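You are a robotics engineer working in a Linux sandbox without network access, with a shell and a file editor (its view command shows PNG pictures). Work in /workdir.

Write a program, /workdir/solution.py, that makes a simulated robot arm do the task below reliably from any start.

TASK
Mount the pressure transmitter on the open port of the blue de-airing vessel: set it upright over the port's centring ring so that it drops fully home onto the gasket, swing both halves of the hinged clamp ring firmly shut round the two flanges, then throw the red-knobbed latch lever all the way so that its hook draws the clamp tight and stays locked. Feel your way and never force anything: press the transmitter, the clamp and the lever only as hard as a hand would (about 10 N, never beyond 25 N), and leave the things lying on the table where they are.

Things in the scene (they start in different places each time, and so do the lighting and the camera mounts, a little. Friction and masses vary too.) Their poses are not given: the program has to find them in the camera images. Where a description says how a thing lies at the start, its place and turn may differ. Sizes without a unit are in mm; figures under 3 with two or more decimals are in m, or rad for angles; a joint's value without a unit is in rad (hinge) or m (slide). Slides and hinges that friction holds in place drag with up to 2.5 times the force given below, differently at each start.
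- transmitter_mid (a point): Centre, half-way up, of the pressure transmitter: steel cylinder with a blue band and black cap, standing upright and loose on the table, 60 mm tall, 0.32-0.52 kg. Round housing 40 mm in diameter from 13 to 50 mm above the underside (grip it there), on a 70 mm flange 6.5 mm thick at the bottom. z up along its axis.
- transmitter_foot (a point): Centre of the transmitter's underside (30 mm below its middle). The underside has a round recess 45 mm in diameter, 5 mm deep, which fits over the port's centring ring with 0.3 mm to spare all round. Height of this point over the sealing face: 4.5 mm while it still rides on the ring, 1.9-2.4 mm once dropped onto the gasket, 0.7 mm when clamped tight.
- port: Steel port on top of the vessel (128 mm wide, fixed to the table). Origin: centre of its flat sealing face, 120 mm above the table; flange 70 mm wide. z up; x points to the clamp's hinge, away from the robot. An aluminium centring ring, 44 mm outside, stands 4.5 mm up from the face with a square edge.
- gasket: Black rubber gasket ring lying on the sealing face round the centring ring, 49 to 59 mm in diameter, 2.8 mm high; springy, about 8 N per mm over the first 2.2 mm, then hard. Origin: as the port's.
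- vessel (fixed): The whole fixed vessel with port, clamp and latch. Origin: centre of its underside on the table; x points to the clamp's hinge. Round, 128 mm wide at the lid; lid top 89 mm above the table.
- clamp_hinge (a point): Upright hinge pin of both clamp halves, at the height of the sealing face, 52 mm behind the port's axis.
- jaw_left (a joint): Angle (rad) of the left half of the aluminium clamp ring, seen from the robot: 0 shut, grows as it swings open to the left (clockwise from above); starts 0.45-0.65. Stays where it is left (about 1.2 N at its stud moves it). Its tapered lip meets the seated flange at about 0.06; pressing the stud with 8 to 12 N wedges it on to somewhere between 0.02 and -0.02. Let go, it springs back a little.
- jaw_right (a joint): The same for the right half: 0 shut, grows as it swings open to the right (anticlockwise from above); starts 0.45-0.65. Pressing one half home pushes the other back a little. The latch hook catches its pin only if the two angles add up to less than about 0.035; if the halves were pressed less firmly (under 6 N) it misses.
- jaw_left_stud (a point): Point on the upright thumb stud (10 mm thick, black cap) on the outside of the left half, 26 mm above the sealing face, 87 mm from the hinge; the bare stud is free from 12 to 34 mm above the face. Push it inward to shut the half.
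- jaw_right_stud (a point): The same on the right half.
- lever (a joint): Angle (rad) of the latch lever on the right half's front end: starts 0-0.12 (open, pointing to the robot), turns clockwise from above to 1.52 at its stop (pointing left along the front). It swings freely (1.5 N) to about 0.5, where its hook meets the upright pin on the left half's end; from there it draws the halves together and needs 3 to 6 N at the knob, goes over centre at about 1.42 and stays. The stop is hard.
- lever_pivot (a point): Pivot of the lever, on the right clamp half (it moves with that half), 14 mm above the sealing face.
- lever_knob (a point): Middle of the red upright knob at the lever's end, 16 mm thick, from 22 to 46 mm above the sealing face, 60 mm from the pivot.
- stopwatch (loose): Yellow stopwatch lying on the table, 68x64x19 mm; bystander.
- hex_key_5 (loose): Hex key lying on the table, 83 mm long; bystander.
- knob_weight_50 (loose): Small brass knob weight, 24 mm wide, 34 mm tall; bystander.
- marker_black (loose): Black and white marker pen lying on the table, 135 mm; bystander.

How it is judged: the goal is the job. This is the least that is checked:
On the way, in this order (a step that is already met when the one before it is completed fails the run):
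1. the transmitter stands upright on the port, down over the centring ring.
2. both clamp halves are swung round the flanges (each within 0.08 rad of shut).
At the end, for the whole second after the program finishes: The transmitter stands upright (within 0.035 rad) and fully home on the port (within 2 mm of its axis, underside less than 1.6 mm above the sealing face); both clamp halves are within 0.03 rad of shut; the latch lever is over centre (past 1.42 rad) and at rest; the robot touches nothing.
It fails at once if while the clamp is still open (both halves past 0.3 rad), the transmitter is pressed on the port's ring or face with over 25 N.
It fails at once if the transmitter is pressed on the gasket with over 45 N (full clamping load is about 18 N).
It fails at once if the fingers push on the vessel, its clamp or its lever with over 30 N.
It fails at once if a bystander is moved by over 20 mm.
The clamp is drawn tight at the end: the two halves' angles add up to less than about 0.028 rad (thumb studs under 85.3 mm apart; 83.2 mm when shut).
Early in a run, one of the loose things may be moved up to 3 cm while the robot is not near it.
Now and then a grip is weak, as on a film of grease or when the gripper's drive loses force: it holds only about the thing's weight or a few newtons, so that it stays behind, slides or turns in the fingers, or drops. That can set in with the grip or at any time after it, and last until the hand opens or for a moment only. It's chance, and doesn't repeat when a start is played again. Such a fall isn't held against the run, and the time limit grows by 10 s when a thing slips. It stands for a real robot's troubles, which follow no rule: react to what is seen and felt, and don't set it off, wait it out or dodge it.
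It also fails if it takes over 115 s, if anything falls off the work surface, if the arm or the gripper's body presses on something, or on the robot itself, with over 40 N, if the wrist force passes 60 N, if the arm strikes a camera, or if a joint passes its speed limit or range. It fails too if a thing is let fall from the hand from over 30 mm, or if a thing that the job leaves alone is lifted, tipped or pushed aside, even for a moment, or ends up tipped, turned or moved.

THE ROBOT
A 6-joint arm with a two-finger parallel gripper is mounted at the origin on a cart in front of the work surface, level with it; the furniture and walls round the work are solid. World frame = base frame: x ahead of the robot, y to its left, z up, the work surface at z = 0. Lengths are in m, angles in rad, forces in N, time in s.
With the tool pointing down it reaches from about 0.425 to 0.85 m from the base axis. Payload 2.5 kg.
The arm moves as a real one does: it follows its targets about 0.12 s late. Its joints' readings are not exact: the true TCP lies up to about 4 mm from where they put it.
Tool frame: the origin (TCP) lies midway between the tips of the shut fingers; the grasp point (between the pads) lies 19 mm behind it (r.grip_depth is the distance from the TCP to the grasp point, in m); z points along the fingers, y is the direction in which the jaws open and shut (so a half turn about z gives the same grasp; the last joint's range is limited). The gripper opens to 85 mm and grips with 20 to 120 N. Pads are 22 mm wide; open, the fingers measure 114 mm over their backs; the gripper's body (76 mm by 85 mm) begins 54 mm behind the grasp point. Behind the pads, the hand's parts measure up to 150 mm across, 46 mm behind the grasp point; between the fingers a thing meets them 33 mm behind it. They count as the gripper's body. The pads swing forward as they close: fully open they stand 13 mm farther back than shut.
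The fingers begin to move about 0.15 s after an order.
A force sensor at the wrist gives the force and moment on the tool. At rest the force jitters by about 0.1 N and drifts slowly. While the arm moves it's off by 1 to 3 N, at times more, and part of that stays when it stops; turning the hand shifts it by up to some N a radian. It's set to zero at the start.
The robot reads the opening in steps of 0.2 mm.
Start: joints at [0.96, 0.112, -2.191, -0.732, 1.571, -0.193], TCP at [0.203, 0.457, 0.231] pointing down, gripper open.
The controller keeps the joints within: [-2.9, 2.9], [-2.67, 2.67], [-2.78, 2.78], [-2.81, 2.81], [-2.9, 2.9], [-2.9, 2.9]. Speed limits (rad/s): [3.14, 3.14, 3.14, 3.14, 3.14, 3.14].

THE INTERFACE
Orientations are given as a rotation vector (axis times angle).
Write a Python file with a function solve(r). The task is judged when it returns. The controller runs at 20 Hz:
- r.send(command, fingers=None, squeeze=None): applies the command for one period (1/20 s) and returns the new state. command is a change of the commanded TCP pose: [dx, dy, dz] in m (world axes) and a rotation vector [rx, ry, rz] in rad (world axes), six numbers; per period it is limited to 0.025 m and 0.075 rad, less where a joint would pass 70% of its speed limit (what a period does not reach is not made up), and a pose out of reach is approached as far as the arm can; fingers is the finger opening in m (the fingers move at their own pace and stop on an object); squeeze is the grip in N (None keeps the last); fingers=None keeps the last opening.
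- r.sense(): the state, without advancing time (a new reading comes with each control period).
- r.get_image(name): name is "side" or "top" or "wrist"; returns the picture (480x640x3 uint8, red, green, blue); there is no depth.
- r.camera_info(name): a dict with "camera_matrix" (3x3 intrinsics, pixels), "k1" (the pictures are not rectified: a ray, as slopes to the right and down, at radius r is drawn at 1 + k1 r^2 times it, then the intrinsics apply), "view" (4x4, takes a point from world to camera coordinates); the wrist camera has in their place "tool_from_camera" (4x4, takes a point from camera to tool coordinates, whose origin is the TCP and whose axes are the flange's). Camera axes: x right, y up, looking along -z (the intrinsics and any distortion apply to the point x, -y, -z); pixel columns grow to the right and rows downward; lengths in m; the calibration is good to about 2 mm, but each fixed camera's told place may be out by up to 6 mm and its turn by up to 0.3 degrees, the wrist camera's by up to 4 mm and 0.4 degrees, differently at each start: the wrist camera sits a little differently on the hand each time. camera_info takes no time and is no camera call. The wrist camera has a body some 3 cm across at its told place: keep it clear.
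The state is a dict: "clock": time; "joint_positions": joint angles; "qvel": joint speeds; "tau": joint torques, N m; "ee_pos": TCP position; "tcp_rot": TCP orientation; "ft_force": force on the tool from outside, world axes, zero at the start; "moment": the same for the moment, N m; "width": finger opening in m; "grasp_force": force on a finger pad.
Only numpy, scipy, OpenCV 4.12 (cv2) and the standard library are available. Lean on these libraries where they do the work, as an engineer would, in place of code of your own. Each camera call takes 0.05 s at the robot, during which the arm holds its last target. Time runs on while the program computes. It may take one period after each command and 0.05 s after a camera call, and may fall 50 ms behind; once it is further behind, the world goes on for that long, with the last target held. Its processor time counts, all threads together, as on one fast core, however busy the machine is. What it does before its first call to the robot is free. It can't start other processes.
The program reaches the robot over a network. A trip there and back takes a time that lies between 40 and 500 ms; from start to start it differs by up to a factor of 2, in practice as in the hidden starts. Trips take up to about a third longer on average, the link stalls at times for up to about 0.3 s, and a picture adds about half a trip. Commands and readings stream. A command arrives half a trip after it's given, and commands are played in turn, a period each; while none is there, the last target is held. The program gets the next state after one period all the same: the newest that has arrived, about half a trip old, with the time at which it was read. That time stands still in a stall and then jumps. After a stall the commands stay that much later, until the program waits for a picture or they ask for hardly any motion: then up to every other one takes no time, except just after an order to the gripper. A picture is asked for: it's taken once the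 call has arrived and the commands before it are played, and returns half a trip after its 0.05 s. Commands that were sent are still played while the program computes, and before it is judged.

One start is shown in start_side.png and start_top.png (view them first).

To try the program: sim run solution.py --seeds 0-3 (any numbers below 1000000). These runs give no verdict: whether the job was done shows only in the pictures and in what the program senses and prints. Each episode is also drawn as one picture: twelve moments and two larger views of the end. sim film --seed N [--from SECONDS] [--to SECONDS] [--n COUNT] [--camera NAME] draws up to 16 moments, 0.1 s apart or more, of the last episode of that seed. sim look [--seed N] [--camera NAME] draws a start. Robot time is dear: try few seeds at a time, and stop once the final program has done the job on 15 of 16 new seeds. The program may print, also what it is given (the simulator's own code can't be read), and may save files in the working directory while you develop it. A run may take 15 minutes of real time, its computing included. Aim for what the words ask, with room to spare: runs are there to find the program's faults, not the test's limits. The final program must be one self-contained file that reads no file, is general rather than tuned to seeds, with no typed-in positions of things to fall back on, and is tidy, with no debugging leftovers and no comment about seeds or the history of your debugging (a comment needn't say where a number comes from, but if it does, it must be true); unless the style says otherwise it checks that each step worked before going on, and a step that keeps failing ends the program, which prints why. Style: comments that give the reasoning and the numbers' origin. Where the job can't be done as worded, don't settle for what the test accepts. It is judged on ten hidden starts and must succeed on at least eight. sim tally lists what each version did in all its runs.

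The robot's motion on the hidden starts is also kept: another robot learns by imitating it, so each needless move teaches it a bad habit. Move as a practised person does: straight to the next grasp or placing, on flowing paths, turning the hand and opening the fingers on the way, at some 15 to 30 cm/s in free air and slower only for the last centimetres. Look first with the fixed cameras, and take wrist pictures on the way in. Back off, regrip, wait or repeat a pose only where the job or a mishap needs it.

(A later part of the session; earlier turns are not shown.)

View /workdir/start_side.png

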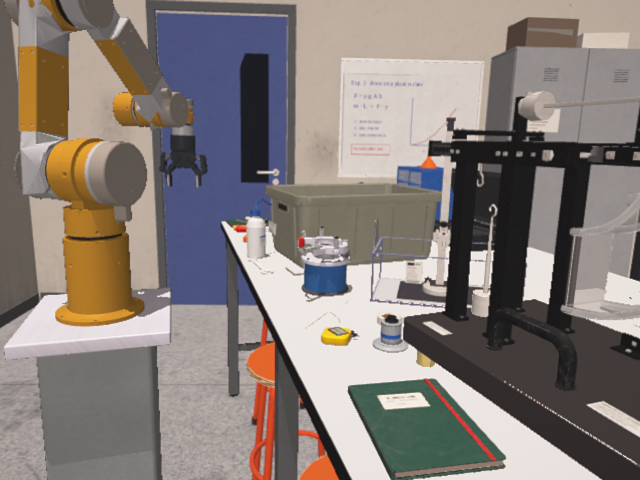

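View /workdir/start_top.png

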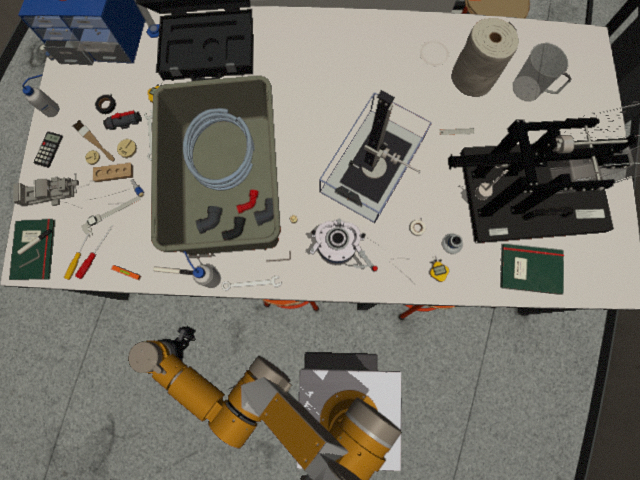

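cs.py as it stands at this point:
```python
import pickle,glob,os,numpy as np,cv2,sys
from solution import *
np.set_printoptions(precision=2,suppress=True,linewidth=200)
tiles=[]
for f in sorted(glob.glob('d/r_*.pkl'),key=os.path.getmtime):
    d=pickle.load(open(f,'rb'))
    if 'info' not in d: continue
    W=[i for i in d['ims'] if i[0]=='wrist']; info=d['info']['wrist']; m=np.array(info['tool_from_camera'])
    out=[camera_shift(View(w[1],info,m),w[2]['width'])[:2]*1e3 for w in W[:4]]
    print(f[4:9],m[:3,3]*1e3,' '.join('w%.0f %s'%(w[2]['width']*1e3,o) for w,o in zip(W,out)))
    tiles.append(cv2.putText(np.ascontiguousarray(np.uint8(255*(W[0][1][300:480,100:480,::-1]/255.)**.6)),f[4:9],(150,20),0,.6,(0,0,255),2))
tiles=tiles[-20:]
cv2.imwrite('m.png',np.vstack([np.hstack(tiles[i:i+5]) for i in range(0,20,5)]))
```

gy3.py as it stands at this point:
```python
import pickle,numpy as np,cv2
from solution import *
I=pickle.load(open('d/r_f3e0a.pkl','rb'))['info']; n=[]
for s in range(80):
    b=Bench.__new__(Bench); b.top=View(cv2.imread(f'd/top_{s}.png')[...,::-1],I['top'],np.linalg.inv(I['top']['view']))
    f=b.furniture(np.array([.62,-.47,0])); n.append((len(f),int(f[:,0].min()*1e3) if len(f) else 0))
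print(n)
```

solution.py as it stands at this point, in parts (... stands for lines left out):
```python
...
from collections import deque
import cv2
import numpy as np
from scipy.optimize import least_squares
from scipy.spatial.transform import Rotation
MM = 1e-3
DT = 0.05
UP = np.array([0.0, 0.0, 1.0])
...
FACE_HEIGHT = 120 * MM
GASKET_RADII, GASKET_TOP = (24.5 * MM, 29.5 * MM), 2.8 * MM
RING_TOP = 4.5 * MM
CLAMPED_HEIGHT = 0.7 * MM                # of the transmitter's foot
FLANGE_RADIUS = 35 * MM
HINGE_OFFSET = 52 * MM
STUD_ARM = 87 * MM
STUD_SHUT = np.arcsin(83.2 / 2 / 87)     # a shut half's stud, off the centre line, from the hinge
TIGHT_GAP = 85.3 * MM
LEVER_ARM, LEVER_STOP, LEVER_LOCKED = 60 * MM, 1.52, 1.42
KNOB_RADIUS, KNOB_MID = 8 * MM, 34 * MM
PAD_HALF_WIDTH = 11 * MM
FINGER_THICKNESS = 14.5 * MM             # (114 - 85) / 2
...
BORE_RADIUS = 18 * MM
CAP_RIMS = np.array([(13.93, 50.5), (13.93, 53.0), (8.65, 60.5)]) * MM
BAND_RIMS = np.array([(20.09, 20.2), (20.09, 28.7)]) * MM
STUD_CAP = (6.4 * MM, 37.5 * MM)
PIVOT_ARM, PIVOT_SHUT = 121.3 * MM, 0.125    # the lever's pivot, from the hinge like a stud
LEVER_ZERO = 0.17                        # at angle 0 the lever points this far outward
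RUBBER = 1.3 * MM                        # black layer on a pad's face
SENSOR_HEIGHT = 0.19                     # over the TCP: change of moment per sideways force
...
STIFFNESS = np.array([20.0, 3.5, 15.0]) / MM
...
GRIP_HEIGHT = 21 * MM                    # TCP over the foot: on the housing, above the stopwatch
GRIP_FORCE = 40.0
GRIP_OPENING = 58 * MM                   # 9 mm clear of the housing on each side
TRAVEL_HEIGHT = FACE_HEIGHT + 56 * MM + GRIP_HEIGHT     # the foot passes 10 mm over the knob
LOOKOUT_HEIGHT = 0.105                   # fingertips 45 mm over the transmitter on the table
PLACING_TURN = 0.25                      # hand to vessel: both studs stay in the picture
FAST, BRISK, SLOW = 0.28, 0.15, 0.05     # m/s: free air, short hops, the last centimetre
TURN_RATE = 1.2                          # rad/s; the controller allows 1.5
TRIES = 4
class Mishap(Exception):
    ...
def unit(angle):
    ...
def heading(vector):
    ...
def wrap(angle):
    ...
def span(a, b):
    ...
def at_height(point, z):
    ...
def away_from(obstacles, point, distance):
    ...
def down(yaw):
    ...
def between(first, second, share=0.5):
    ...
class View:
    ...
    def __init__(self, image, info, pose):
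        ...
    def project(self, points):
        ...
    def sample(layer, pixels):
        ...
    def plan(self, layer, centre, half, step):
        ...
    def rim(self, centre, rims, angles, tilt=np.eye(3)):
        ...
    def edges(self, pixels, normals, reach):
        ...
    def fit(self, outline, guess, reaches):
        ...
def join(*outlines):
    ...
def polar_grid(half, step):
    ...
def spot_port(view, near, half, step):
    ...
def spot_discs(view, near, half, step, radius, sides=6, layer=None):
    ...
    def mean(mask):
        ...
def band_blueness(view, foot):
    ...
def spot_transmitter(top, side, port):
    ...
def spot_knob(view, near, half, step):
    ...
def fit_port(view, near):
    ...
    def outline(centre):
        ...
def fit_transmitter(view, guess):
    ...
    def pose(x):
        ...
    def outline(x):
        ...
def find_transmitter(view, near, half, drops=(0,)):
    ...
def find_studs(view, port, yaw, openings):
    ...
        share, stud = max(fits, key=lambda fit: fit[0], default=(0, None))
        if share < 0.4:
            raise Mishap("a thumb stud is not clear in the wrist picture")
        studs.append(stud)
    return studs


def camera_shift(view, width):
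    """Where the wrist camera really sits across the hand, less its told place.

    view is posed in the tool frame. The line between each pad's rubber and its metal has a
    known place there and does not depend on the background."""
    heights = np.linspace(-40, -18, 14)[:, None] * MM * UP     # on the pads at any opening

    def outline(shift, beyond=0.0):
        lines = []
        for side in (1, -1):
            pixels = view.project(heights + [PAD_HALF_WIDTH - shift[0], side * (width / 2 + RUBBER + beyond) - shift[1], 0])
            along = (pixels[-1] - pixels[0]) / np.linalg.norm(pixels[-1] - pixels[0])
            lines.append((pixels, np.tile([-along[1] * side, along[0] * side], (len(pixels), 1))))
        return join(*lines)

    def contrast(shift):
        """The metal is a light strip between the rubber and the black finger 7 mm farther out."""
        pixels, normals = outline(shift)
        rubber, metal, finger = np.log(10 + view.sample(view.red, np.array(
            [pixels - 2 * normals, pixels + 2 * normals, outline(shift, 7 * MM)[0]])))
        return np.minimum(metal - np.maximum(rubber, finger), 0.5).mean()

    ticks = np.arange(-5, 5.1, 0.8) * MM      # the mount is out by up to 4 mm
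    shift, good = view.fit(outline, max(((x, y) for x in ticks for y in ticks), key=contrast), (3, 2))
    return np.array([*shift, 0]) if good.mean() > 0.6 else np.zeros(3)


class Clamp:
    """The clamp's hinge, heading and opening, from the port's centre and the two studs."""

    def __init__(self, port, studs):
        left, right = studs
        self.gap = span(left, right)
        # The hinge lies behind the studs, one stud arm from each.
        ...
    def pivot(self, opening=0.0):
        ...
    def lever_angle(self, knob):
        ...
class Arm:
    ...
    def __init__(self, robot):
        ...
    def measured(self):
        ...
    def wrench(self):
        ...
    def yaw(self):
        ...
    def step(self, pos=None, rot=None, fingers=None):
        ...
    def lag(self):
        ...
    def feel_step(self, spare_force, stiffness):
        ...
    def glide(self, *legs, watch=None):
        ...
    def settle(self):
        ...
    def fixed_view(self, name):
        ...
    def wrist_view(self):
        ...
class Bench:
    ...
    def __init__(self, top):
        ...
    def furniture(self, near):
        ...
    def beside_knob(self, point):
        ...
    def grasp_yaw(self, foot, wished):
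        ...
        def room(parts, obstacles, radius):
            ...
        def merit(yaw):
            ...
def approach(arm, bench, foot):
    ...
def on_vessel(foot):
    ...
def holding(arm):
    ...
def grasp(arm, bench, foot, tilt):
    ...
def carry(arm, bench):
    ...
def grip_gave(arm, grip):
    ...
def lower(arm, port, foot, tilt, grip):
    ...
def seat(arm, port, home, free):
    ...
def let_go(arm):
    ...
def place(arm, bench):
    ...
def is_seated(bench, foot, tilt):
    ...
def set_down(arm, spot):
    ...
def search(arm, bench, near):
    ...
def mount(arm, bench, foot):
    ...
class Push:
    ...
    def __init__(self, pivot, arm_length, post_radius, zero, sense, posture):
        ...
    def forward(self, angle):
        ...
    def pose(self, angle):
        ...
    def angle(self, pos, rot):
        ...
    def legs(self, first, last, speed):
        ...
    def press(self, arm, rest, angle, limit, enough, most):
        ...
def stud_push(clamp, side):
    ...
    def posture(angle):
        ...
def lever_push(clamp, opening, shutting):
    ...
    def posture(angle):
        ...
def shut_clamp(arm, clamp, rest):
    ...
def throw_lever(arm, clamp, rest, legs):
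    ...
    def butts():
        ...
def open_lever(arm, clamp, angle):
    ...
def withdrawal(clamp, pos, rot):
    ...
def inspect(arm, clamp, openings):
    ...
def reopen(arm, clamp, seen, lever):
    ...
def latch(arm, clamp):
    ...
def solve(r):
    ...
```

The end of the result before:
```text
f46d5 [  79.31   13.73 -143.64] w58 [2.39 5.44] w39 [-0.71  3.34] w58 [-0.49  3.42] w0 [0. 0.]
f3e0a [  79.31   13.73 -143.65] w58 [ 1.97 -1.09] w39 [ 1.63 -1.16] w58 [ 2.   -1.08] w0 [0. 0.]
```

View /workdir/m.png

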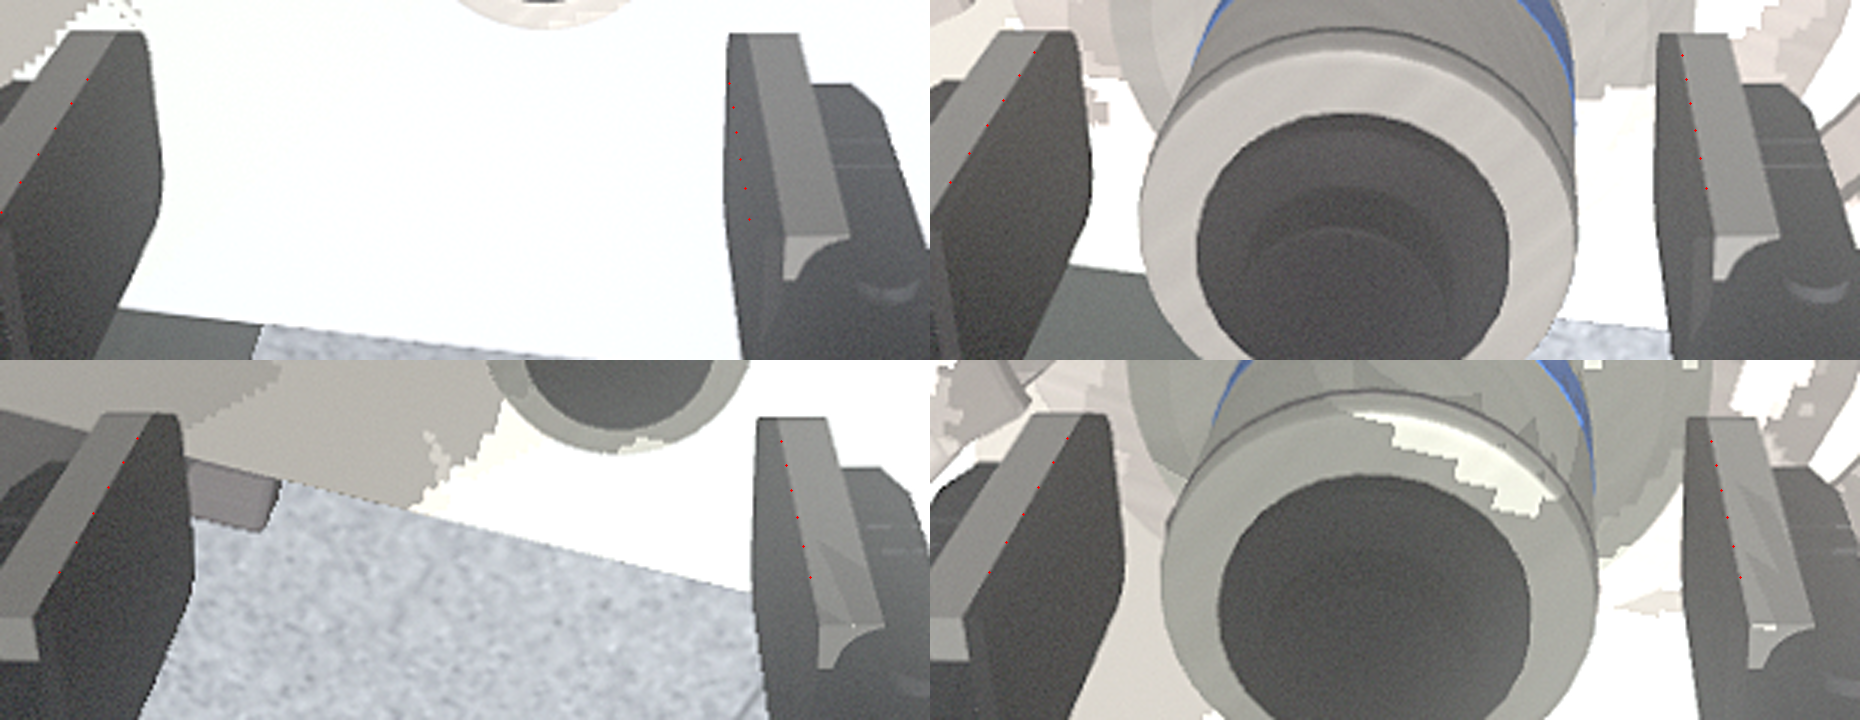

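```bash
cd /workdir && python3 cs.py > cs_old.txt; python3 - <<'E'
s=open('solution.py').read()
a=s.index('def camera_shift('); b=s.index('class Clamp:')
s=s[:a]+'''def camera_shift(view, width):
    """Where the wrist camera really sits across the hand, less its told place.

    view is posed in the tool frame. The line between each pad's rubber and its metal has a
    known place there and does not depend on the background."""
    heights = np.linspace(-40, -18, 30)[:, None, None] * MM * UP     # on the pads at any opening
    offsets = np.arange(-100, 170) * 0.1 * MM        # outward; the mount is out by up to 4 mm
    equations, misses = [], []
    for side in (1, -1):
        line = np.array([PAD_HALF_WIDTH, side * (width / 2 + RUBBER), 0])
        across = line + offsets[:, None] * [0, side, 0]
        profile = view.sample(view.red, view.project(across + heights)).mean(0)
        # The metal is a light strip between the rubber and the black finger 7 mm farther out.
        level = np.log(profile + 10)
        contrast = level[10:-65] - np.maximum(level[:-75], level[75:])
        if contrast.max() < 0.04:
            return np.zeros(3)
        window = contrast.argmax() + np.arange(-3, 14).clip(-contrast.argmax())
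        weight = np.maximum(np.gradient(profile)[window], 0) ** 2
        seen = np.average(across[window], axis=0, weights=weight)
        # The true camera sees the true line in the direction in which the told one sees this.
        ray = seen - view.origin
        equations.append([ray[1] / ray[0], -1])
        misses.append(seen[1] - line[1])
    return np.append(np.linalg.solve(equations, misses), 0)


'''+s[b:]
open('solution.py','w').write(s)
E
python3 cs.py > cs_new.txt; paste -d'\n' cs_old.txt cs_new.txt | cut -c1-6,33-100
```

```text
02252 w58 [1.92 2.54] w38 [1.57 2.47] w58 [1.94 2.55] w0 [0. 0.]
02252 w58 [0. 0.] w38 [1.58 2.47] w58 [1.92 2.55] w0 [-81.7  -16.81]
8ac80 w58 [-2.39 -1.04] w39 [-2.62 -1.13] w58 [-2.39 -1.05] w0 [0. 0.]
8ac80 w58 [-2.36 -1.03] w39 [-2.5 -1.1] w58 [-2.36 -1.03] w0 [-12.48  -3.0
fd41c w58 [ 0.04 -0.26] w38 [-0.27 -0.34] w58 [ 0.04 -0.26] w0 [0. 0.]
fd41c w58 [ 0.03 -0.26] w38 [-0.27 -0.34] w58 [-8.63  1.87] w0 [-81.5 -16.
07538 w58 [-0.24 -0.18] w38 [-0.53 -0.21] w58 [-0.22 -0.17] w0 [-13.22  -2
07538 w58 [-0.24 -0.18] w38 [-0.49 -0.21] w58 [-0.22 -0.17] w0 [-11.68  -2
bcd8e w58 [ 3.27 -0.59] w38 [ 2.89 -0.69] w58 [ 3.27 -0.59] w0 [0. 0.]
bcd8e w58 [ 3.25 -0.6 ] w38 [ 2.89 -0.7 ] w58 [-14.04  -4.3 ] w0 [-105.01 
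798fc w58 [ 2.99 -2.68] w39 [ 2.65 -2.72] w58 [ 3.05 -2.68] w0 [0. 0.]
798fc w58 [3.08 6.38] w39 [ 2.62 -2.71] w58 [3.55 8.49] w0 [-9.01 -4.49]
8159b w58 [2.03 1.85] w39 [1.8  1.76] w58 [2.1  1.85] w0 [0. 0.]
8159b w58 [0. 0.] w39 [1.79 1.76] w58 [2.06 1.84] w0 [-81.86 -16.69]
0bbc7 w58 [2.13 2.31] w39 [1.67 2.2 ] w58 [2.13 2.31] w0 [0. 0.]
0bbc7 w58 [2.1  2.33] w39 [1.65 2.22] w58 [2.11 2.33] w0 [-81.85 -16.78]
78489 w58 [3.05 0.53] w39 [2.67 0.39] w58 [3.07 0.53] w0 [0. 0.]
78489 w58 [3.05 0.55] w39 [2.68 0.42] w58 [3.05 0.55] w0 [-105.13  -23.17]
92b39 w58 [ 1.02 -0.44] w39 [ 0.81 -0.52] w58 [ 1.02 -0.43] w0 [-12.19  -3
92b39 w58 [0. 0.] w39 [ 0.82 -0.52] w58 [ 1.05 -0.44] w0 [-81.82 -16.3 ]
8d959 w58 [0.54 1.03] w39 [0.33 0.99] w58 [0.54 1.03] w0 [0. 0.]
8d959 w58 [0.52 1.02] w39 [0.32 0.99] w58 [0.53 1.02] w0 [-81.49 -16.52]
cc3ef w58 [ 0.4  -1.32] w39 [ 0.12 -1.39] w58 [ 0.41 -1.32] w0 [0. 0.]
cc3ef w58 [ 0.4  -1.32] w39 [ 0.11 -1.37] w58 [-8.34  0.96] w0 [-102.61  -
98938 w58 [1.2  1.34] w39 [0.83 1.21] w58 [1.2  1.34] w0 [-11.13  -1.4 ]
98938 w58 [0. 0.] w39 [0.82 1.2 ] w58 [1.21 1.32] w0 [-81.69 -16.6 ]
ec991 w58 [2.79 2.35] w58 [2.79 2.36] w39 [2.43 2.28] w58 [2.78 2.35]
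ec991 w58 [2.78 2.36] w58 [2.79 2.37] w39 [2.44 2.28] w58 [2.78 2.37]
f974b w58 [ 3.55 -1.11] w39 [ 3.23 -1.19] w58 [ 3.55 -1.11] w39 [ 3.3  -1.
f974b w58 [ 3.57 -1.14] w39 [ 3.23 -1.21] w58 [ 3.58 -1.14] w39 [ 3.3  -1.
c7630 w58 [-1.08  0.15] w58 [-1.07  0.17] w39 [-1.44  0.06] w58 [-1.08  0.
c7630 w58 [-1.09  0.15] w58 [-1.09  0.15] w39 [-1.43  0.05] w58 [-1.09  0.
d3179 w58 [ 0.28 -1.69] w39 [-0.17 -1.77] w58 [ 0.28 -1.69] w0 [-13.19  -4
d3179 w58 [ 0.3  -1.69] w39 [-0.16 -1.77] w58 [16.    8.01] w0 [-104.27  -
9690a w58 [ 0.37 -2.04] w39 [0. 0.] w58 [ 0.39 -2.04] w0 [-13.81  -4.48]
9690a w58 [ 0.35 -2.04] w39 [-0.03 -2.13] w58 [16.35  7.74] w0 [-11.62  -4
45fad w58 [2.23 0.57] w39 [1.91 0.5 ] w58 [2.23 0.58] w0 [-12.52  -2.36]
45fad w58 [0. 0.] w39 [1.91 0.5 ] w58 [-6.71  2.6 ] w0 [0. 0.]
6d1fb w58 [-2.17  0.6 ] w39 [-2.5   0.48] w58 [-2.18  0.6 ] w0 [0. 0.]
6d1fb w58 [-2.15  0.61] w39 [-2.47  0.49] w58 [-2.16  0.61] w0 [-12.69  -1
f46d5 w58 [2.39 5.44] w39 [-0.71  3.34] w58 [-0.49  3.42] w0 [0. 0.]
f46d5 w58 [0. 0.] w39 [-0.7   3.35] w58 [-0.5   3.42] w0 [-100.62  -19.85]
f3e0a w58 [ 1.97 -1.09] w39 [ 1.63 -1.16] w58 [ 2.   -1.08] w0 [0. 0.]
f3e0a w58 [0. 0.] w39 [ 1.62 -1.14] w58 [ 1.97 -1.07] w0 [-104.97  -22.46]
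ea7dc w58 [ 0.32 -2.36] w39 [-0.07 -2.43] w58 [ 0.32 -2.37] w0 [-12.2   -4
ea7dc w58 [ 0.34 -2.35] w39 [-0.09 -2.43] w58 [ 0.34 -2.36] w0 [-11.11  -4
```

```bash
cd /workdir && python3 - <<'E'
s=open('solution.py').read()
a=s.index("        profile = view.sample(view.red, view.project(across + heights)).mean(0)"); b=s.index("        seen = np.average(")
s=s[:a]+'''        level = np.log(view.sample(view.red, view.project(across + heights)) + 10)
        # The metal is a light strip between the rubber and the black finger 7 mm farther out.
        contrast = np.median(level[:, 10:-65] - np.maximum(level[:, :-75], level[:, 75:]), axis=0)
        if contrast.max() < 0.04:
            return np.zeros(3)
        window = contrast.argmax() + np.arange(-3, 14).clip(-contrast.argmax())
        weight = np.maximum(np.gradient(np.exp(level).mean(0))[window], 0) ** 2
'''+s[b:]
s=s.replace("np.linspace(-40, -18, 30)[:, None, None] * MM * UP     # on the pads at any opening","np.linspace(-40, -22, 25)[:, None, None] * MM * UP     # on the pads, the finger behind")
s=s.replace("offsets = np.arange(-100, 170) * 0.1 * MM        # outward; the mount is out by up to 4 mm","offsets = np.arange(-85, 155) * 0.1 * MM         # outward; a mount 4 mm out shifts it by up to 8")
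open('solution.py','w').write(s)
E
sed -i 's/W\[:4\]\]/W[:3]]/' cs.py; python3 cs.py > cs_new.txt; paste <(cut -c1-6,33-86 cs_old.txt) <(cut -c33-100 cs_new.txt)
python3 - <<'E'
import pickle,glob,numpy as np,solution as S
src=open('/workdir/solution.py').read().replace("        if contrast.max() < 0.04:","        k=contrast.argmax(); Q.append((round(float(contrast.max()),2),round(float(np.r_[contrast[:max(k-15,0)],contrast[k+15:]].max()),2)))\n        if contrast.max() < 0.04:")
Q=[]; exec(src)
for f in glob.glob('/workdir/d/r_*.pkl'):
    d=pickle.load(open(f,'rb'))
    if 'info' not in d: continue
    W=[i for i in d['ims'] if i[0]=='wrist']; info=d['info']['wrist']; camera_shift(View(W[0][1],info,np.array(info['tool_from_camera'])),W[0][2]['width'])
print(sorted(Q))
E
```

```text
02252 w58 [1.92 2.54] w38 [1.57 2.47] w58 [1.94 2.55] w0 [0.	w58 [1.91 2.53] w38 [1.58 2.47] w58 [1.93 2.55]
8ac80 w58 [-2.39 -1.04] w39 [-2.62 -1.13] w58 [-2.39 -1.05] 	w58 [-2.35 -1.03] w39 [-2.46 -1.09] w58 [-2.34 -1.03]
fd41c w58 [ 0.04 -0.26] w38 [-0.27 -0.34] w58 [ 0.04 -0.26] 	w58 [ 0.03 -0.27] w38 [-0.25 -0.35] w58 [ 0.03 -0.26]
07538 w58 [-0.24 -0.18] w38 [-0.53 -0.21] w58 [-0.22 -0.17] 	w58 [-0.24 -0.18] w38 [-0.47 -0.22] w58 [-0.21 -0.17]
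bcd8e w58 [ 3.27 -0.59] w38 [ 2.89 -0.69] w58 [ 3.27 -0.59] 	w58 [ 3.25 -0.6 ] w38 [ 2.89 -0.7 ] w58 [ 3.25 -0.6 ]
798fc w58 [ 2.99 -2.68] w39 [ 2.65 -2.72] w58 [ 3.05 -2.68] 	w58 [ 3.02 -2.66] w39 [ 2.62 -2.71] w58 [ 3.02 -2.66]
8159b w58 [2.03 1.85] w39 [1.8  1.76] w58 [2.1  1.85] w0 [0.	w58 [2.03 1.84] w39 [1.79 1.76] w58 [2.07 1.85]
0bbc7 w58 [2.13 2.31] w39 [1.67 2.2 ] w58 [2.13 2.31] w0 [0.	w58 [2.12 2.32] w39 [1.66 2.21] w58 [2.13 2.32]
78489 w58 [3.05 0.53] w39 [2.67 0.39] w58 [3.07 0.53] w0 [0.	w58 [3.04 0.54] w39 [2.68 0.41] w58 [3.04 0.54]
92b39 w58 [ 1.02 -0.44] w39 [ 0.81 -0.52] w58 [ 1.02 -0.43] 	w58 [ 1.03 -0.44] w39 [ 0.83 -0.51] w58 [ 1.04 -0.44]
8d959 w58 [0.54 1.03] w39 [0.33 0.99] w58 [0.54 1.03] w0 [0.	w58 [0.52 1.03] w39 [0.31 0.99] w58 [0.53 1.03]
cc3ef w58 [ 0.4  -1.32] w39 [ 0.12 -1.39] w58 [ 0.41 -1.32] 	w58 [ 0.4  -1.32] w39 [ 0.12 -1.38] w58 [ 0.4  -1.32]
98938 w58 [1.2  1.34] w39 [0.83 1.21] w58 [1.2  1.34] w0 [-1	w58 [1.2  1.33] w39 [0.83 1.21] w58 [1.21 1.33]
ec991 w58 [2.79 2.35] w58 [2.79 2.36] w39 [2.43 2.28] w58 [2	w58 [2.8  2.36] w58 [2.8  2.36] w39 [2.44 2.27]
f974b w58 [ 3.55 -1.11] w39 [ 3.23 -1.19] w58 [ 3.55 -1.11] 	w58 [ 3.57 -1.13] w39 [ 3.23 -1.2 ] w58 [ 3.58 -1.13]
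c7630 w58 [-1.08  0.15] w58 [-1.07  0.17] w39 [-1.44  0.06] 	w58 [-1.09  0.14] w58 [-1.08  0.15] w39 [-1.43  0.04]
d3179 w58 [ 0.28 -1.69] w39 [-0.17 -1.77] w58 [ 0.28 -1.69] 	w58 [ 0.3  -1.68] w39 [-0.15 -1.77] w58 [ 0.3  -1.68]
9690a w58 [ 0.37 -2.04] w39 [0. 0.] w58 [ 0.39 -2.04] w0 [-1	w58 [ 0.37 -2.03] w39 [-0.02 -2.12] w58 [ 0.38 -2.03]
45fad w58 [2.23 0.57] w39 [1.91 0.5 ] w58 [2.23 0.58] w0 [-1	w58 [2.2  0.57] w39 [1.92 0.5 ] w58 [2.22 0.58]
6d1fb w58 [-2.17  0.6 ] w39 [-2.5   0.48] w58 [-2.18  0.6 ] 	w58 [-2.15  0.62] w39 [-2.45  0.5 ] w58 [-2.15  0.62]
f46d5 w58 [2.39 5.44] w39 [-0.71  3.34] w58 [-0.49  3.42] w0	w58 [-0.52  3.4 ] w39 [-0.7   3.35] w58 [-0.5   3.41]
f3e0a w58 [ 1.97 -1.09] w39 [ 1.63 -1.16] w58 [ 2.   -1.08] 	w58 [ 1.94 -1.08] w39 [ 1.63 -1.15] w58 [ 1.97 -1.07]
ea7dc w58 [ 0.32 -2.36] w39 [-0.07 -2.43] w58 [ 0.32 -2.37] 	w58 [ 0.34 -2.35] w39 [-0.07 -2.42] w58 [ 0.34 -2.35]
[(0.28, 0.0), (0.3, 0.0), (0.32, 0.02), (0.38, 0.01), (0.42, 0.0), (0.44, -0.0), (0.45, 0.02), (0.46, -0.0), (0.46, 0.02), (0.57, 0.02), (0.59, 0.02), (0.6, 0.03), (0.71, 0.03), (0.73, 0.03), (0.79, 0.03), (0.79, 0.04), (0.8, 0.0), (0.8, 0.02), (0.83, 0.01), (0.83, 0.02), (0.85, 0.05), (0.86, 0.01), (0.87, 0.0), (0.87, -0.0), (0.87, 0.0), (0.88, 0.01), (0.88, 0.02), (0.89, 0.03), (0.89, 0.03), (0.89, 0.18), (0.91, 0.03), (0.92, 0.03), (0.92, 0.04), (0.93, 0.0), (0.93, 0.03), (0.96, 0.01), (0.97, 0.0), (0.97, 0.02), (0.99, 0.0), (0.99, 0.37), (1.01, 0.01), (1.01, 0.09), (1.04, 0.0), (1.05, 0.01), (1.06, 0.07), (1.07, 0.08)]
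```

```bash
cd /workdir && sed -i 's/contrast.max() < 0.04/contrast.max() < 0.1/' solution.py && python3 - <<'E'
import pickle,numpy as np,cv2
from solution import *
I=pickle.load(open('d/r_f3e0a.pkl','rb'))['info']; n=[]
for s in range(80):
    b=Bench.__new__(Bench); b.top=View(cv2.imread(f'd/top_{s}.png')[...,::-1],I['top'],np.linalg.inv(I['top']['view']))
    n.append(len(b.furniture(np.array([.62,-.47,0]))))
k=np.argsort(n)[:3]; print(k,np.sort(n)[:3])
cv2.imwrite('m.png',np.hstack([cv2.imread(f'd/top_{s}.png') for s in k]))
E
```

View /workdir/m.png

```text
[55 70 59] [1637 1899 2038]
```

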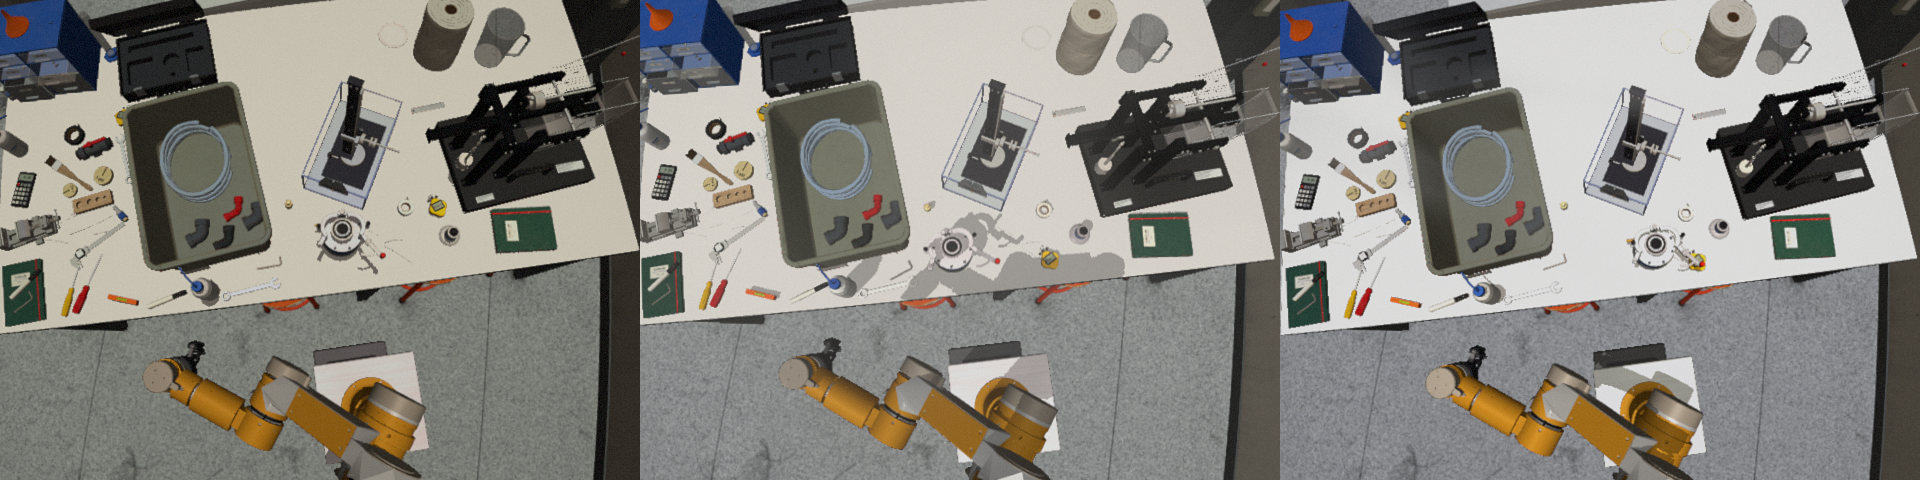

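```bash
cd /workdir && awk 'length>110{print FILENAME": "FNR": "length}' solution.py; for c in $(grep -oE "^[A-Z_, ]+ =" solution.py | tr -d ',='); do n=$(grep -cw $c solution.py); [ $n -lt 2 ] && echo unused $c; done; python3 -m pyflakes solution.py 2>/dev/null; sed -n '/^class Bench/,$p' solution.py
```

```text
solution.py: 398: 111
solution.py: 425: 119
solution.py: 433: 111
solution.py: 527: 115
solution.py: 547: 112
solution.py: 550: 121
solution.py: 675: 112
solution.py: 686: 119
solution.py: 791: 114
solution.py: 794: 113
solution.py: 834: 123
solution.py: 835: 118
solution.py: 860: 113
unused FINGER_THICKNESS
class Bench:
    """What the fixed cameras tell: rough places of the port, the knob and the tall dark furniture."""

    def __init__(self, top):
        self.port = spot_port(top, np.array([0.6, 0, FACE_HEIGHT]), 0.3, 2.5 * MM)   # middle of the reach
        self.knob = spot_knob(top, self.port + KNOB_MID * UP, 0.18, 2 * MM)
        # With the right half and the lever at their mean starts, the knob bears 2.2 rad to the right.
        self.yaw = wrap(heading(self.knob - self.port) + 2.2)
        self.top = top
        self.clamp = None                # known once the wrist camera has seen the port

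    def furniture(self, near):
        """Points round near that are taken up by black areas wider than the transmitter's cap."""
        # Drawn at the height of the black apparatus's base, 70 mm by both fixed cameras.
        plan, places = self.top.plan(self.top.image, at_height(near, 70 * MM), 0.14, 4 * MM)
        plan = cv2.blur(plan, (2, 2)) / np.percentile(plan, 80, axis=(0, 1))     # the table reads 1
        # The green notebook is as dark, but lower than the fingertips go.
        black = np.uint8((plan.max(-1) < 0.4) & (plan[..., 1] - plan[..., 0] < 0.04))
        black = cv2.morphologyEx(black, cv2.MORPH_OPEN, np.ones((9, 9), np.uint8), borderValue=0)
        for contour in cv2.findContours(black, cv2.RETR_EXTERNAL, cv2.CHAIN_APPROX_SIMPLE)[0]:
            cv2.fillConvexPoly(black, cv2.convexHull(contour), 1)                # white labels too
        return places[black > 0]

    def beside_knob(self, point):
        """Whether the hand, some 90 mm from axis to corner, may touch the clamp when it moves here."""
        return span(point, self.knob) < 0.13

    def grasp_yaw(self, foot, wished):
        """The heading nearest to wished that leaves the hand and its camera 20 mm of room, or most."""
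        furniture = self.furniture(foot)
        # The open right half and the lever reach out from its stud to the knob.
        clamp = np.linspace(self.port + 78 * MM * unit(self.yaw - 1.43), self.knob, 8)

        def room(parts, obstacles, radius):
            return min(span(parts[:, None], obstacles).min(initial=1.0) - radius, 20 * MM)

        def merit(yaw):
            # At this opening the knuckles span about 140 by 40 mm.
            knuckles = foot + np.linspace(-50, 50, 9)[:, None] * MM * unit(yaw + np.pi / 2)
            camera = foot + down(yaw).apply([[80 * MM, 14 * MM, 0]])
            tightest = min(room(knuckles, furniture, 20 * MM), room(knuckles, clamp, 20 * MM + KNOB_RADIUS),
                           room(camera, clamp, 20 * MM + KNOB_RADIUS))
            # The camera rides 165 mm up, over most of the furniture, so that counts for less.
            return tightest + 0.3 * room(camera, furniture, 20 * MM) - 4 * MM * abs(yaw - wished)

        return max(wished + np.arange(-2.0, 2.0, 0.1), key=lambda yaw: merit(yaw) if abs(yaw) < 1.7 else -1)


def approach(arm, bench, foot):
    """Fly over the clamp to just above the transmitter, and find it there.

    It may be moved by 3 cm until the hand is near, so only a picture from close by is trusted."""
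    rot = down(bench.grasp_yaw(foot, bench.yaw + PLACING_TURN))
    shortcut = 0 if bench.beside_knob(foot) else min(0.04, span(arm.pos, foot))
    over = at_height(foot + shortcut * unit(heading(arm.pos - foot)), TRAVEL_HEIGHT)
    # The middle point keeps the path on an arc: a straight line would pass inside the arm's reach.
    middle = (arm.pos + over) / 2
    middle = at_height(max(span(middle, 0 * UP), min(span(over, 0 * UP), 0.44)) * unit(heading(middle)), middle[2])
    arm.glide((middle, between(arm.rot, rot), FAST, GRIP_OPENING), (over, rot, FAST),
              (at_height(foot, LOOKOUT_HEIGHT), rot, FAST))
    return find_transmitter(arm.wrist_view(), foot, 0.07)


def on_vessel(foot):
    return foot[2] > FACE_HEIGHT / 2


def holding(arm):
    return 35 * MM < arm.state["width"] < 43 * MM     # the 40 mm housing; the pads give a little


def grasp(arm, bench, foot, tilt):
    on_table = not on_vessel(foot)
    rot, axis = tilt * down(bench.grasp_yaw(foot, arm.yaw()) if on_table else arm.yaw()), tilt.apply(UP)
    changed = span(arm.pos, foot) > 15 * MM or (rot * arm.rot.inv()).magnitude() > 0.15
    # Shift and turn above the knob where that is near, else above the cap; astride it, neither.
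    if on_table and changed and (bench.beside_knob(foot) or bench.beside_knob(arm.pos)):
        legs = [(at_height(arm.pos, TRAVEL_HEIGHT), arm.rot, FAST), (at_height(foot, TRAVEL_HEIGHT), rot, FAST),
                (foot + 0.075 * axis, rot, FAST)]
    elif arm.pos[2] > foot[2] + 0.075 or span(arm.pos, foot) > 8 * MM:
        legs = [(at_height(arm.pos, max(arm.pos[2], foot[2] + 0.08)), arm.rot, BRISK), (foot + 0.075 * axis, rot, BRISK)]
    else:
        legs = []
    if legs:
        legs.append((foot + 0.03 * axis, rot, BRISK))
    arm.glide(*legs, (foot + GRIP_HEIGHT * axis, rot, SLOW))
    arm.step(fingers=0.0)
    for _ in range(40):
        arm.step()
        if arm.state["width"] < 41 * MM:
            break
    if not holding(arm):
        raise Mishap("the fingers missed the transmitter")


def carry(arm, bench):
    """Carry it to just short of the port, where one picture shows both."""
    rot = down(bench.yaw + PLACING_TURN)
    hover = bench.port - rot.apply([52 * MM, 0, 0]) + (40 * MM + GRIP_HEIGHT) * UP
    if span(arm.pos, bench.port) < 0.06:     # taken up again from the port itself
        legs = [(at_height(arm.pos, max(hover[2], arm.pos[2] + 0.03)), arm.rot, BRISK)]
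    else:
        # Up past the things on the table, and wide enough for the flange to miss furniture and knob.
        aside = away_from(bench.furniture(arm.pos), arm.pos, FLANGE_RADIUS + 12 * MM)
        lifted = at_height(arm.pos + aside + away_from(bench.knob[None], arm.pos, 0.09), TRAVEL_HEIGHT)
        legs = [(arm.pos + 10 * MM * UP, arm.rot, BRISK), (arm.pos + aside + 30 * MM * UP, arm.rot, FAST),
                (arm.pos + aside + 45 * MM * UP, arm.rot, FAST), (lifted, arm.rot, FAST),
                (at_height(hover + 0.035 * unit(heading(lifted - hover)), lifted[2] + 10 * MM), rot, FAST)]
    if not arm.glide(*legs, (hover, rot, BRISK), watch=lambda: not holding(arm)):
        raise Mishap("the transmitter slipped out of the grip")


def grip_gave(arm, grip):
    """A sound grip keeps its force to 0.2 N; after a change the transmitter may sit elsewhere."""
    return abs(arm.state["grasp_force"] - grip) > 2


def lower(arm, port, foot, tilt, grip):
    """Bring the held transmitter by sight to just above the centring ring.

    Gives the TCP's place for the foot on the sealing face, or None if the grip gives meanwhile."""
    pos, rot = arm.measured()
    rot = tilt.inv() * rot               # rights the transmitter if it has turned in the fingers
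    home = port + tilt.inv().apply(pos - foot)
    # Centred before the flange comes down between the halves, which stand 10 mm high.
    legs = ((home + 22 * MM * UP, rot, BRISK), (home + 12 * MM * UP, rot, SLOW),
            (home + (RING_TOP + 0.7 * MM) * UP, rot, SLOW / 2))
    if grip_gave(arm, grip) or not arm.glide(*legs, watch=lambda: grip_gave(arm, grip)):
        return None
    return home


def seat(arm, port, home, free):
    """Feel the way down over the ring; free is the wrench with the transmitter hanging free."""
    rest = arm.settle()
    if (rest - free)[2] > 1.5:           # it touches already, so it hangs lower than it looked
        rest, home = free, at_height(home, arm.measured()[0][2] - RING_TOP)
    # Joint friction leaves the arm up to 0.8 mm short of its command.
    arm.step(arm.pos + np.clip(at_height(home - arm.measured()[0], 0), -MM, MM))
    sensor = (SENSOR_HEIGHT + home[2] - port[2]) * UP        # seen from the foot
    load = np.zeros(6)
    for _ in range(round(12 / DT)):
        load += 0.5 * (arm.wrench() - rest - load)
        force, pos = load[:3], arm.measured()[0]
        height = pos[2] - home[2]
        # Pressed on the ring it stands above 4 mm; on the gasket below 2.8.
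        if height < 3.2 * MM and force[2] > 2 or height < 2 * MM:
            return
        # Sliding on the ring takes under 5 N; more than that is the ring's side, or a jam.
        blocked = np.hypot(*force[:2]) > 6.5 or force[2] > 12
        if blocked or not holding(arm) or span(pos, home) > 2.5 * MM or span(arm.pos, home) > 5 * MM:
            break
        move = -arm.feel_step(7 - force[2], STIFFNESS[2]) * UP
        if force[2] > 3 and arm.fresh:
            # Off centre, the recess's rim rests on the ring on the side it has to move toward.
            moment = load[3:] + np.cross(sensor, force)
            move += 0.6 * MM / arm.lag() * unit(heading(np.cross(UP, moment)))
        arm.step(arm.pos + move)
    arm.step(pos)                        # takes the load off; a picture will tell how it stands


def let_go(arm):
    arm.step(fingers=GRIP_OPENING)
    for _ in range(4):                   # with a picture's own wait, time for the pads to part
        arm.step()


def place(arm, bench):
    """Look, seat the transmitter and let go. Gives how it stands then, if it is to be seen."""
    hover, level = arm.pos, arm.rot
    for _ in range(TRIES):
        grip = arm.state["grasp_force"]
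        view = arm.wrist_view()
        held = find_transmitter(view, hover - GRIP_HEIGHT * UP, 40 * MM, drops=np.arange(0, 25, 8) * MM)
        if not held or not holding(arm):
            break
        bench.port = fit_port(view, bench.port)
        bench.clamp = Clamp(bench.port, find_studs(view, bench.port, bench.yaw, (0.55, 0.55)))
        bench.yaw = bench.clamp.yaw
        free = arm.wrench()
        home = lower(arm, bench.port, *held, grip)
        if home is not None:
            seat(arm, bench.port, home, free)
            let_go(arm)
            return find_transmitter(arm.wrist_view(), bench.port + 2 * MM * UP, 40 * MM)
        if not holding(arm):
            break
        if span(arm.pos, hover) > MM:    # back to where the camera sees past it to the port
            arm.glide((at_height(arm.pos, hover[2]), arm.rot, BRISK), (hover, level, BRISK))
    raise Mishap("the transmitter has slipped in the grip")


def is_seated(bench, foot, tilt):
    """On the gasket its foot is 1.9 to 2.4 mm over the face; on the ring 4.5 mm, or it is askew."""
    return (bench.clamp is not None and span(foot, bench.port) < 2 * MM
            and foot[2] - bench.port[2] < 3.4 * MM and tilt.magnitude() < 0.035)


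def set_down(arm, spot):
    """Put a badly held transmitter back on the table where it stood."""
    rot, lowest = arm.rot, GRIP_HEIGHT + 38 * MM     # the lowest it can hang is by its cap's top
    height = TRAVEL_HEIGHT + 20 * MM if span(arm.pos, spot) > 0.03 else max(arm.pos[2], lowest)
    arm.glide((at_height(arm.pos, height), rot, BRISK), (at_height(spot, height), rot, BRISK),
              (at_height(spot, lowest + 4 * MM), rot, BRISK))
    rest = arm.settle()
    while arm.pos[2] > GRIP_HEIGHT - 4 * MM and arm.state["width"] > 10 * MM and (arm.wrench() - rest)[2] < 2.5:
        arm.step(arm.pos - arm.feel_step(25, STIFFNESS[2]) * UP)


def search(arm, bench, near):
    """Find a lost transmitter: from above where it was lost, then with the fixed cameras."""
    rot = down(bench.yaw + PLACING_TURN)
    # The fingers hide the picture's lower third, so the hand stands 40 mm back.
    lookout = at_height(near - rot.apply([40 * MM, 0, 0]), TRAVEL_HEIGHT + 10 * MM)
    arm.glide((at_height(arm.pos, lookout[2]), arm.rot, FAST, GRIP_OPENING), (lookout, rot, FAST))
    view = arm.wrist_view()
    found = find_transmitter(view, at_height(near, 0), 0.13) or find_transmitter(view, bench.port + 10 * MM * UP, 0.09)
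    if found:
        return found if on_vessel(found[0]) else approach(arm, bench, found[0]) or found
    # The arm swings aside to its left, out of the top camera's way.
    arm.glide((0.45 * unit(0.75) + 0.24 * UP, rot, FAST))
    top, side = arm.fixed_view("top"), arm.fixed_view("side")
    found = approach(arm, bench, spot_transmitter(top, side, bench.port))
    if not found:
        raise Mishap("the transmitter is not to be found standing; it may have toppled")
    return found


def mount(arm, bench, foot):
    """Bring the transmitter down on the gasket, taking it up afresh whenever it slips or misses."""
    found = approach(arm, bench, foot)
    spot = lost_at = foot
    for _ in range(TRIES):
        found = found or search(arm, bench, lost_at)
        if is_seated(bench, *found):
            return
        if not on_vessel(found[0]):
            spot = found[0]
        empty = arm.wrench()
        try:
            grasp(arm, bench, *found)
            carry(arm, bench)
            found, lost_at = place(arm, bench), bench.port
            if found and is_seated(bench, *found):
                return
            print("Trying again: the transmitter is not down on the gasket")
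        except Mishap as mishap:
            print("Trying again:", mishap)
            found, lost_at = None, arm.measured()[0]
            # It weighs over 3 N; half of that tells that it still hangs in the fingers.
            if (empty - arm.settle())[2] > 1.6 and arm.state["width"] > 10 * MM:
                set_down(arm, spot)
                lost_at = spot
            let_go(arm)
    raise Mishap("the transmitter would not go on the port")


# ------------------------------------------------------------------------------------- the clamp

class Push:
    """The shut fingers behind an upright post that swings about an upright pivot.

    The post bears zero + sense * angle from the pivot and is pushed toward rising angles, at the
    pivot's height. It is the pads' flat edges, on the side away from the camera, that push: the
    fingers' sloping backs would ride up on it. posture(angle) gives how far they are skewed from
    square to the path, and the hand's lean as a Rotation."""

    spot = np.array([-PAD_HALF_WIDTH, 0, -12 * MM])          # that touches, in the tool frame

    def __init__(self, pivot, arm_length, post_radius, zero, sense, posture):
        self.pivot, self.arm_length, self.post_radius = pivot, arm_length, post_radius
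        self.zero, self.sense, self.posture = zero, sense, posture

    def forward(self, angle):
        return self.zero + self.sense * (angle + np.pi / 2)

    def pose(self, angle):
        skew, lean = self.posture(angle)
        facing = unit(self.forward(angle) + skew)
        rot = lean * down(heading(-facing))
        post = self.pivot + self.arm_length * unit(self.zero + self.sense * angle)
        return post - self.post_radius * facing - rot.apply(self.spot), rot

    def angle(self, pos, rot):
        """The post's angle if the hand touches it in this pose."""
        post = pos + rot.apply(self.spot) + self.post_radius * unit(heading(rot.apply([-1, 0, 0])))
        return wrap(self.sense * (heading(post - self.pivot) - self.zero))

    def legs(self, first, last, speed):
        return [(*self.pose(angle), speed) for angle in np.linspace(first, last, 12)]

    def press(self, arm, rest, angle, limit, enough, most):
        """Go on from angle until the post pushes back with enough force; gives the angle reached.

        A hard stop, met at any point, would be pressed with about most."""
        aside = self.forward(angle) - heading(arm.pos)
        stiffness = np.hypot(STIFFNESS[0] * np.cos(aside), STIFFNESS[1] * np.sin(aside))
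        load = np.zeros(3)
        for tick in range(round(10 / DT)):
            reached = self.angle(*arm.measured())
            load += 0.6 * ((arm.wrench() - rest)[:3] - load)
            force = -load @ unit(self.forward(reached))
            # The first readings still show the swing before, where the lever passes its peak force.
            if tick > arm.lag() and (force > enough or reached > limit or np.linalg.norm(load) > 15):
                break
            angle += arm.feel_step(np.clip(most - force, 0, most - 2), stiffness) / self.arm_length
            arm.step(*self.pose(angle))
        return reached


def stud_push(clamp, side):
    """The push that shuts the left (side 1) or right (-1) half; its angle is minus the half's.

    Tall furniture may stand within 35 mm of an open half's stud, nearer than the hand is wide. So
    the hand starts right behind the stud, leaning in over the vessel, and straightens as it nears
    the transmitter."""
    most_skew, most_lean, toward = (0.25, 0.55, 1.75) if side == 1 else (-0.2, 0.35, 2.6)

    def posture(angle):
        share = np.clip(-angle / 0.7, 0, 1)
        lean = np.interp(share, [0, 1], [0.2, most_lean])
        return -side * share * most_skew, Rotation.from_rotvec(lean * unit(clamp.yaw - side * toward + np.pi / 2))

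    radius, height = STUD_CAP
    return Push(clamp.hinge + height * UP, STUD_ARM, radius, clamp.yaw + np.pi - side * STUD_SHUT, side, posture)


def lever_push(clamp, opening, shutting):
    """The push that throws the lever, or that opens it again (its angle is then minus the lever's)."""
    pivot, sense = clamp.pivot(opening), -1 if shutting else 1
    zero = clamp.yaw + opening + LEVER_ZERO
    # The last joint's angle is the first's, which is 0.2 rad less than the tool's bearing, minus
    # the hand's heading. The hand stops turning 0.15 rad short of that joint's limit of 2.9.
    last_yaw = heading(pivot - LEVER_ARM * unit(zero - LEVER_STOP)) - 0.2 - 2.75

    def posture(angle):
        # Within about 0.37 m of the base an upright hand folds the elbow to its limit; leaning
        # away from the base keeps the wrist farther out.
        knob = pivot - LEVER_ARM * unit(zero + sense * angle)
        lean = np.clip((0.41 - span(knob, 0 * UP)) / 0.3, 0, 0.35)
        if shutting:
            skew = max(0.0, last_yaw - (zero - angle - np.pi / 2))
        else:
            # Pulled square, the knob would swing the loose right half open instead of the lever;
            # a pull straight away from the hinge cannot.
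            skew = wrap(heading(knob - clamp.hinge) - (zero + angle - np.pi / 2))
        return skew, Rotation.from_rotvec(lean * unit(heading(knob) + np.pi / 2))

    # The fingertips ride over the pivot's boss and the pin, which reach 18 and 25 mm.
    return Push(pivot + 41 * MM * UP, LEVER_ARM, KNOB_RADIUS, zero + np.pi, sense, posture)


def shut_clamp(arm, clamp, rest):
    """Press both halves home, hopping over the transmitter. Gives the leg that eases off the last."""
    clear = clamp.port[2] + 80 * MM      # 18 mm over the transmitter's cap
    legs, leave, leaving = [], arm.pos, arm.rot
    for side in (1, -1):
        push = stud_push(clamp, side)
        first = -clamp.opening[side] - 0.08      # 7 mm behind the stud
        behind, rot = push.pose(first)
        if side == 1:                    # straight up at first: the open fingers flank the cap
            legs += [(at_height(leave, clear), leaving, BRISK),
                     (at_height(leave, clear) + 15 * MM * unit(clamp.yaw + 1.2), leaving, BRISK)]
        else:
            legs += [(leave + 15 * MM * UP, leaving, BRISK), (at_height(leave, clear), between(leaving, rot, 0.25), BRISK)]
        legs += [(at_height(behind - rot.apply(25 * MM * UP), clear - 5 * MM), between(leaving, rot, 0.9), FAST, 0.0),
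                 (behind - rot.apply(20 * MM * UP), rot, BRISK), (behind, rot, BRISK / 2)]
        last = max(first, 0.01)          # the arm gives, so this makes about 5 N; the rest goes by feel
        arm.glide(*legs, *push.legs(first, last, 0.08))
        opening = -push.press(arm, rest, last, limit=0.1, enough=9.0, most=18.0)
        leave, leaving = push.pose(-opening - 0.11)
        legs = [(leave, leaving, SLOW)]
        if not -0.1 < opening < 0.05:
            arm.glide(*legs, (at_height(leave, clear), leaving, BRISK))
            raise Mishap(f"a clamp half stopped at {opening:.2f} rad")
    return legs


def throw_lever(arm, clamp, rest, legs):
    """Swing the lever to its stop, after flowing through legs; or leave it if its hook butts."""
    push = lever_push(clamp, 0.0, shutting=True)
    first, last = -0.2, LEVER_STOP - 0.01            # 12 mm behind the knob; 2 mm before the stop is felt

    def butts():
        """Where the hook passes the pin, a good throw takes up to 5 N."""
        angle = push.angle(*arm.measured())
        return 0.3 < angle < 0.7 and -(arm.wrench() - rest)[:3] @ unit(push.forward(angle)) > 7

    # A hook that butts on the pin builds up about 2.5 N per mm, so 6 mm a lag keeps it under 25 N.
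    creep = 6 * MM / (arm.lag() * DT)
    if arm.glide(*legs, (*push.pose(first), BRISK), *push.legs(first, 0.38, 0.06), *push.legs(0.38, 0.64, creep),
                 *push.legs(0.64, last, 0.06), watch=butts):
        reached = push.press(arm, rest, last, limit=LEVER_STOP + 0.1, enough=6.5, most=11.0)
    else:
        reached = 0.45
    arm.step(*push.pose(reached - 0.02))             # the load off at once
    arm.glide((*push.pose(reached - 0.1), SLOW), *withdrawal(clamp, *push.pose(reached - 0.1)))


def open_lever(arm, clamp, angle):
    """Pull back a lever whose hook has missed, and rise to where the whole clamp is in view."""
    push = lever_push(clamp, clamp.opening[-1], shutting=False)
    clear = clamp.port[2] + 80 * MM
    touch, rot = push.pose(-angle)
    behind = touch + rot.apply([7 * MM, 0, 0])
    arm.glide((at_height(behind, clear), rot, BRISK), (behind, rot, SLOW))
    rest = arm.settle()
    # The pull loses its leverage as the lever comes into line, so the last stretch goes by feel.
    last = -min(angle, 0.65)
    arm.glide(*push.legs(-angle, last, 0.06))
    push.press(arm, rest, last, limit=-0.3, enough=6.0, most=16.0)
    leave = arm.pos + arm.rot.apply([7 * MM, 0, 0])
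    arm.glide((leave, arm.rot, SLOW), (at_height(leave, clear), arm.rot, BRISK),
              (clamp.port - 55 * MM * unit(clamp.yaw) + 160 * MM * UP, down(clamp.yaw - 1.2), FAST))


def withdrawal(clamp, pos, rot):
    """Legs up to where the camera sees both studs and the knob past the fingers."""
    rot = down(heading(rot.apply([1, 0, 0])))
    studs = [clamp.hinge - STUD_ARM * unit(clamp.yaw + side * STUD_SHUT) for side in (1, -1)]
    ahead = rot.apply([1, 0, 0])
    middle = np.mean(studs, axis=0)
    lookout = middle + (min((stud - middle) @ ahead for stud in studs) - 5 * MM) * ahead + 115 * MM * UP
    return [(at_height(pos, clamp.port[2] + 75 * MM), rot, BRISK), (lookout, rot, BRISK)]


def inspect(arm, clamp, openings):
    """The clamp as it now stands, and the lever's angle."""
    view = arm.wrist_view()
    # The transmitter in the same picture gives the distance, and so the scale, for the studs.
    found = find_transmitter(view, clamp.port, 30 * MM)
    if not found or found[1].magnitude() > 0.08:     # from this far, tilt reads to about 0.04 rad
        raise Mishap("the transmitter is not to be seen upright in the clamp")
    port = found[0] - CLAMPED_HEIGHT * UP
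    seen = Clamp(port, find_studs(view, port, clamp.yaw, openings))
    knob = spot_knob(view, seen.pivot(seen.opening[-1]) + KNOB_MID * UP, 0.08, MM)
    return seen, seen.lever_angle(knob)


def reopen(arm, clamp, seen, lever):
    """Get the hook clear of the pin and make ready to press the halves again."""
    if lever > 0.35:
        open_lever(arm, seen, lever)
        seen, lever = inspect(arm, clamp, (seen.opening[1], seen.opening[-1]))
    if lever > 0.5:
        raise Mishap("the latch lever does not open again")
    clamp.opening = {side: opening + 0.03 for side, opening in seen.opening.items()}
    arm.glide((clamp.port + 90 * MM * UP, down(clamp.yaw), FAST))


def latch(arm, clamp):
    """Shut the clamp and throw the lever, until a picture shows it tight and locked."""
    rest = arm.wrench()
    for last_try in (False, True):       # a third round would not fit into the time allowed
        throw_lever(arm, clamp, rest, shut_clamp(arm, clamp, rest))
        seen, lever = inspect(arm, clamp, (0, 0))
        print(f"Studs {seen.gap / MM:.1f} mm apart, lever at {lever:.2f} rad.")
        if seen.gap < TIGHT_GAP and lever > LEVER_LOCKED + 0.03:
            return
        if last_try:
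            raise Mishap("the latch does not draw the clamp tight and lock")
        reopen(arm, clamp, seen, lever)
        rest = arm.settle()


def solve(r):
    cv2.setNumThreads(1)
    arm = Arm(r)
    try:
        top, side = arm.fixed_view("top"), arm.fixed_view("side")
        bench = Bench(top)
        mount(arm, bench, spot_transmitter(top, side, bench.port))
        latch(arm, bench.clamp)
        print("Done: the transmitter is mounted and the clamp is locked.")
    except Mishap as mishap:
        print("Stopped:", mishap)
```

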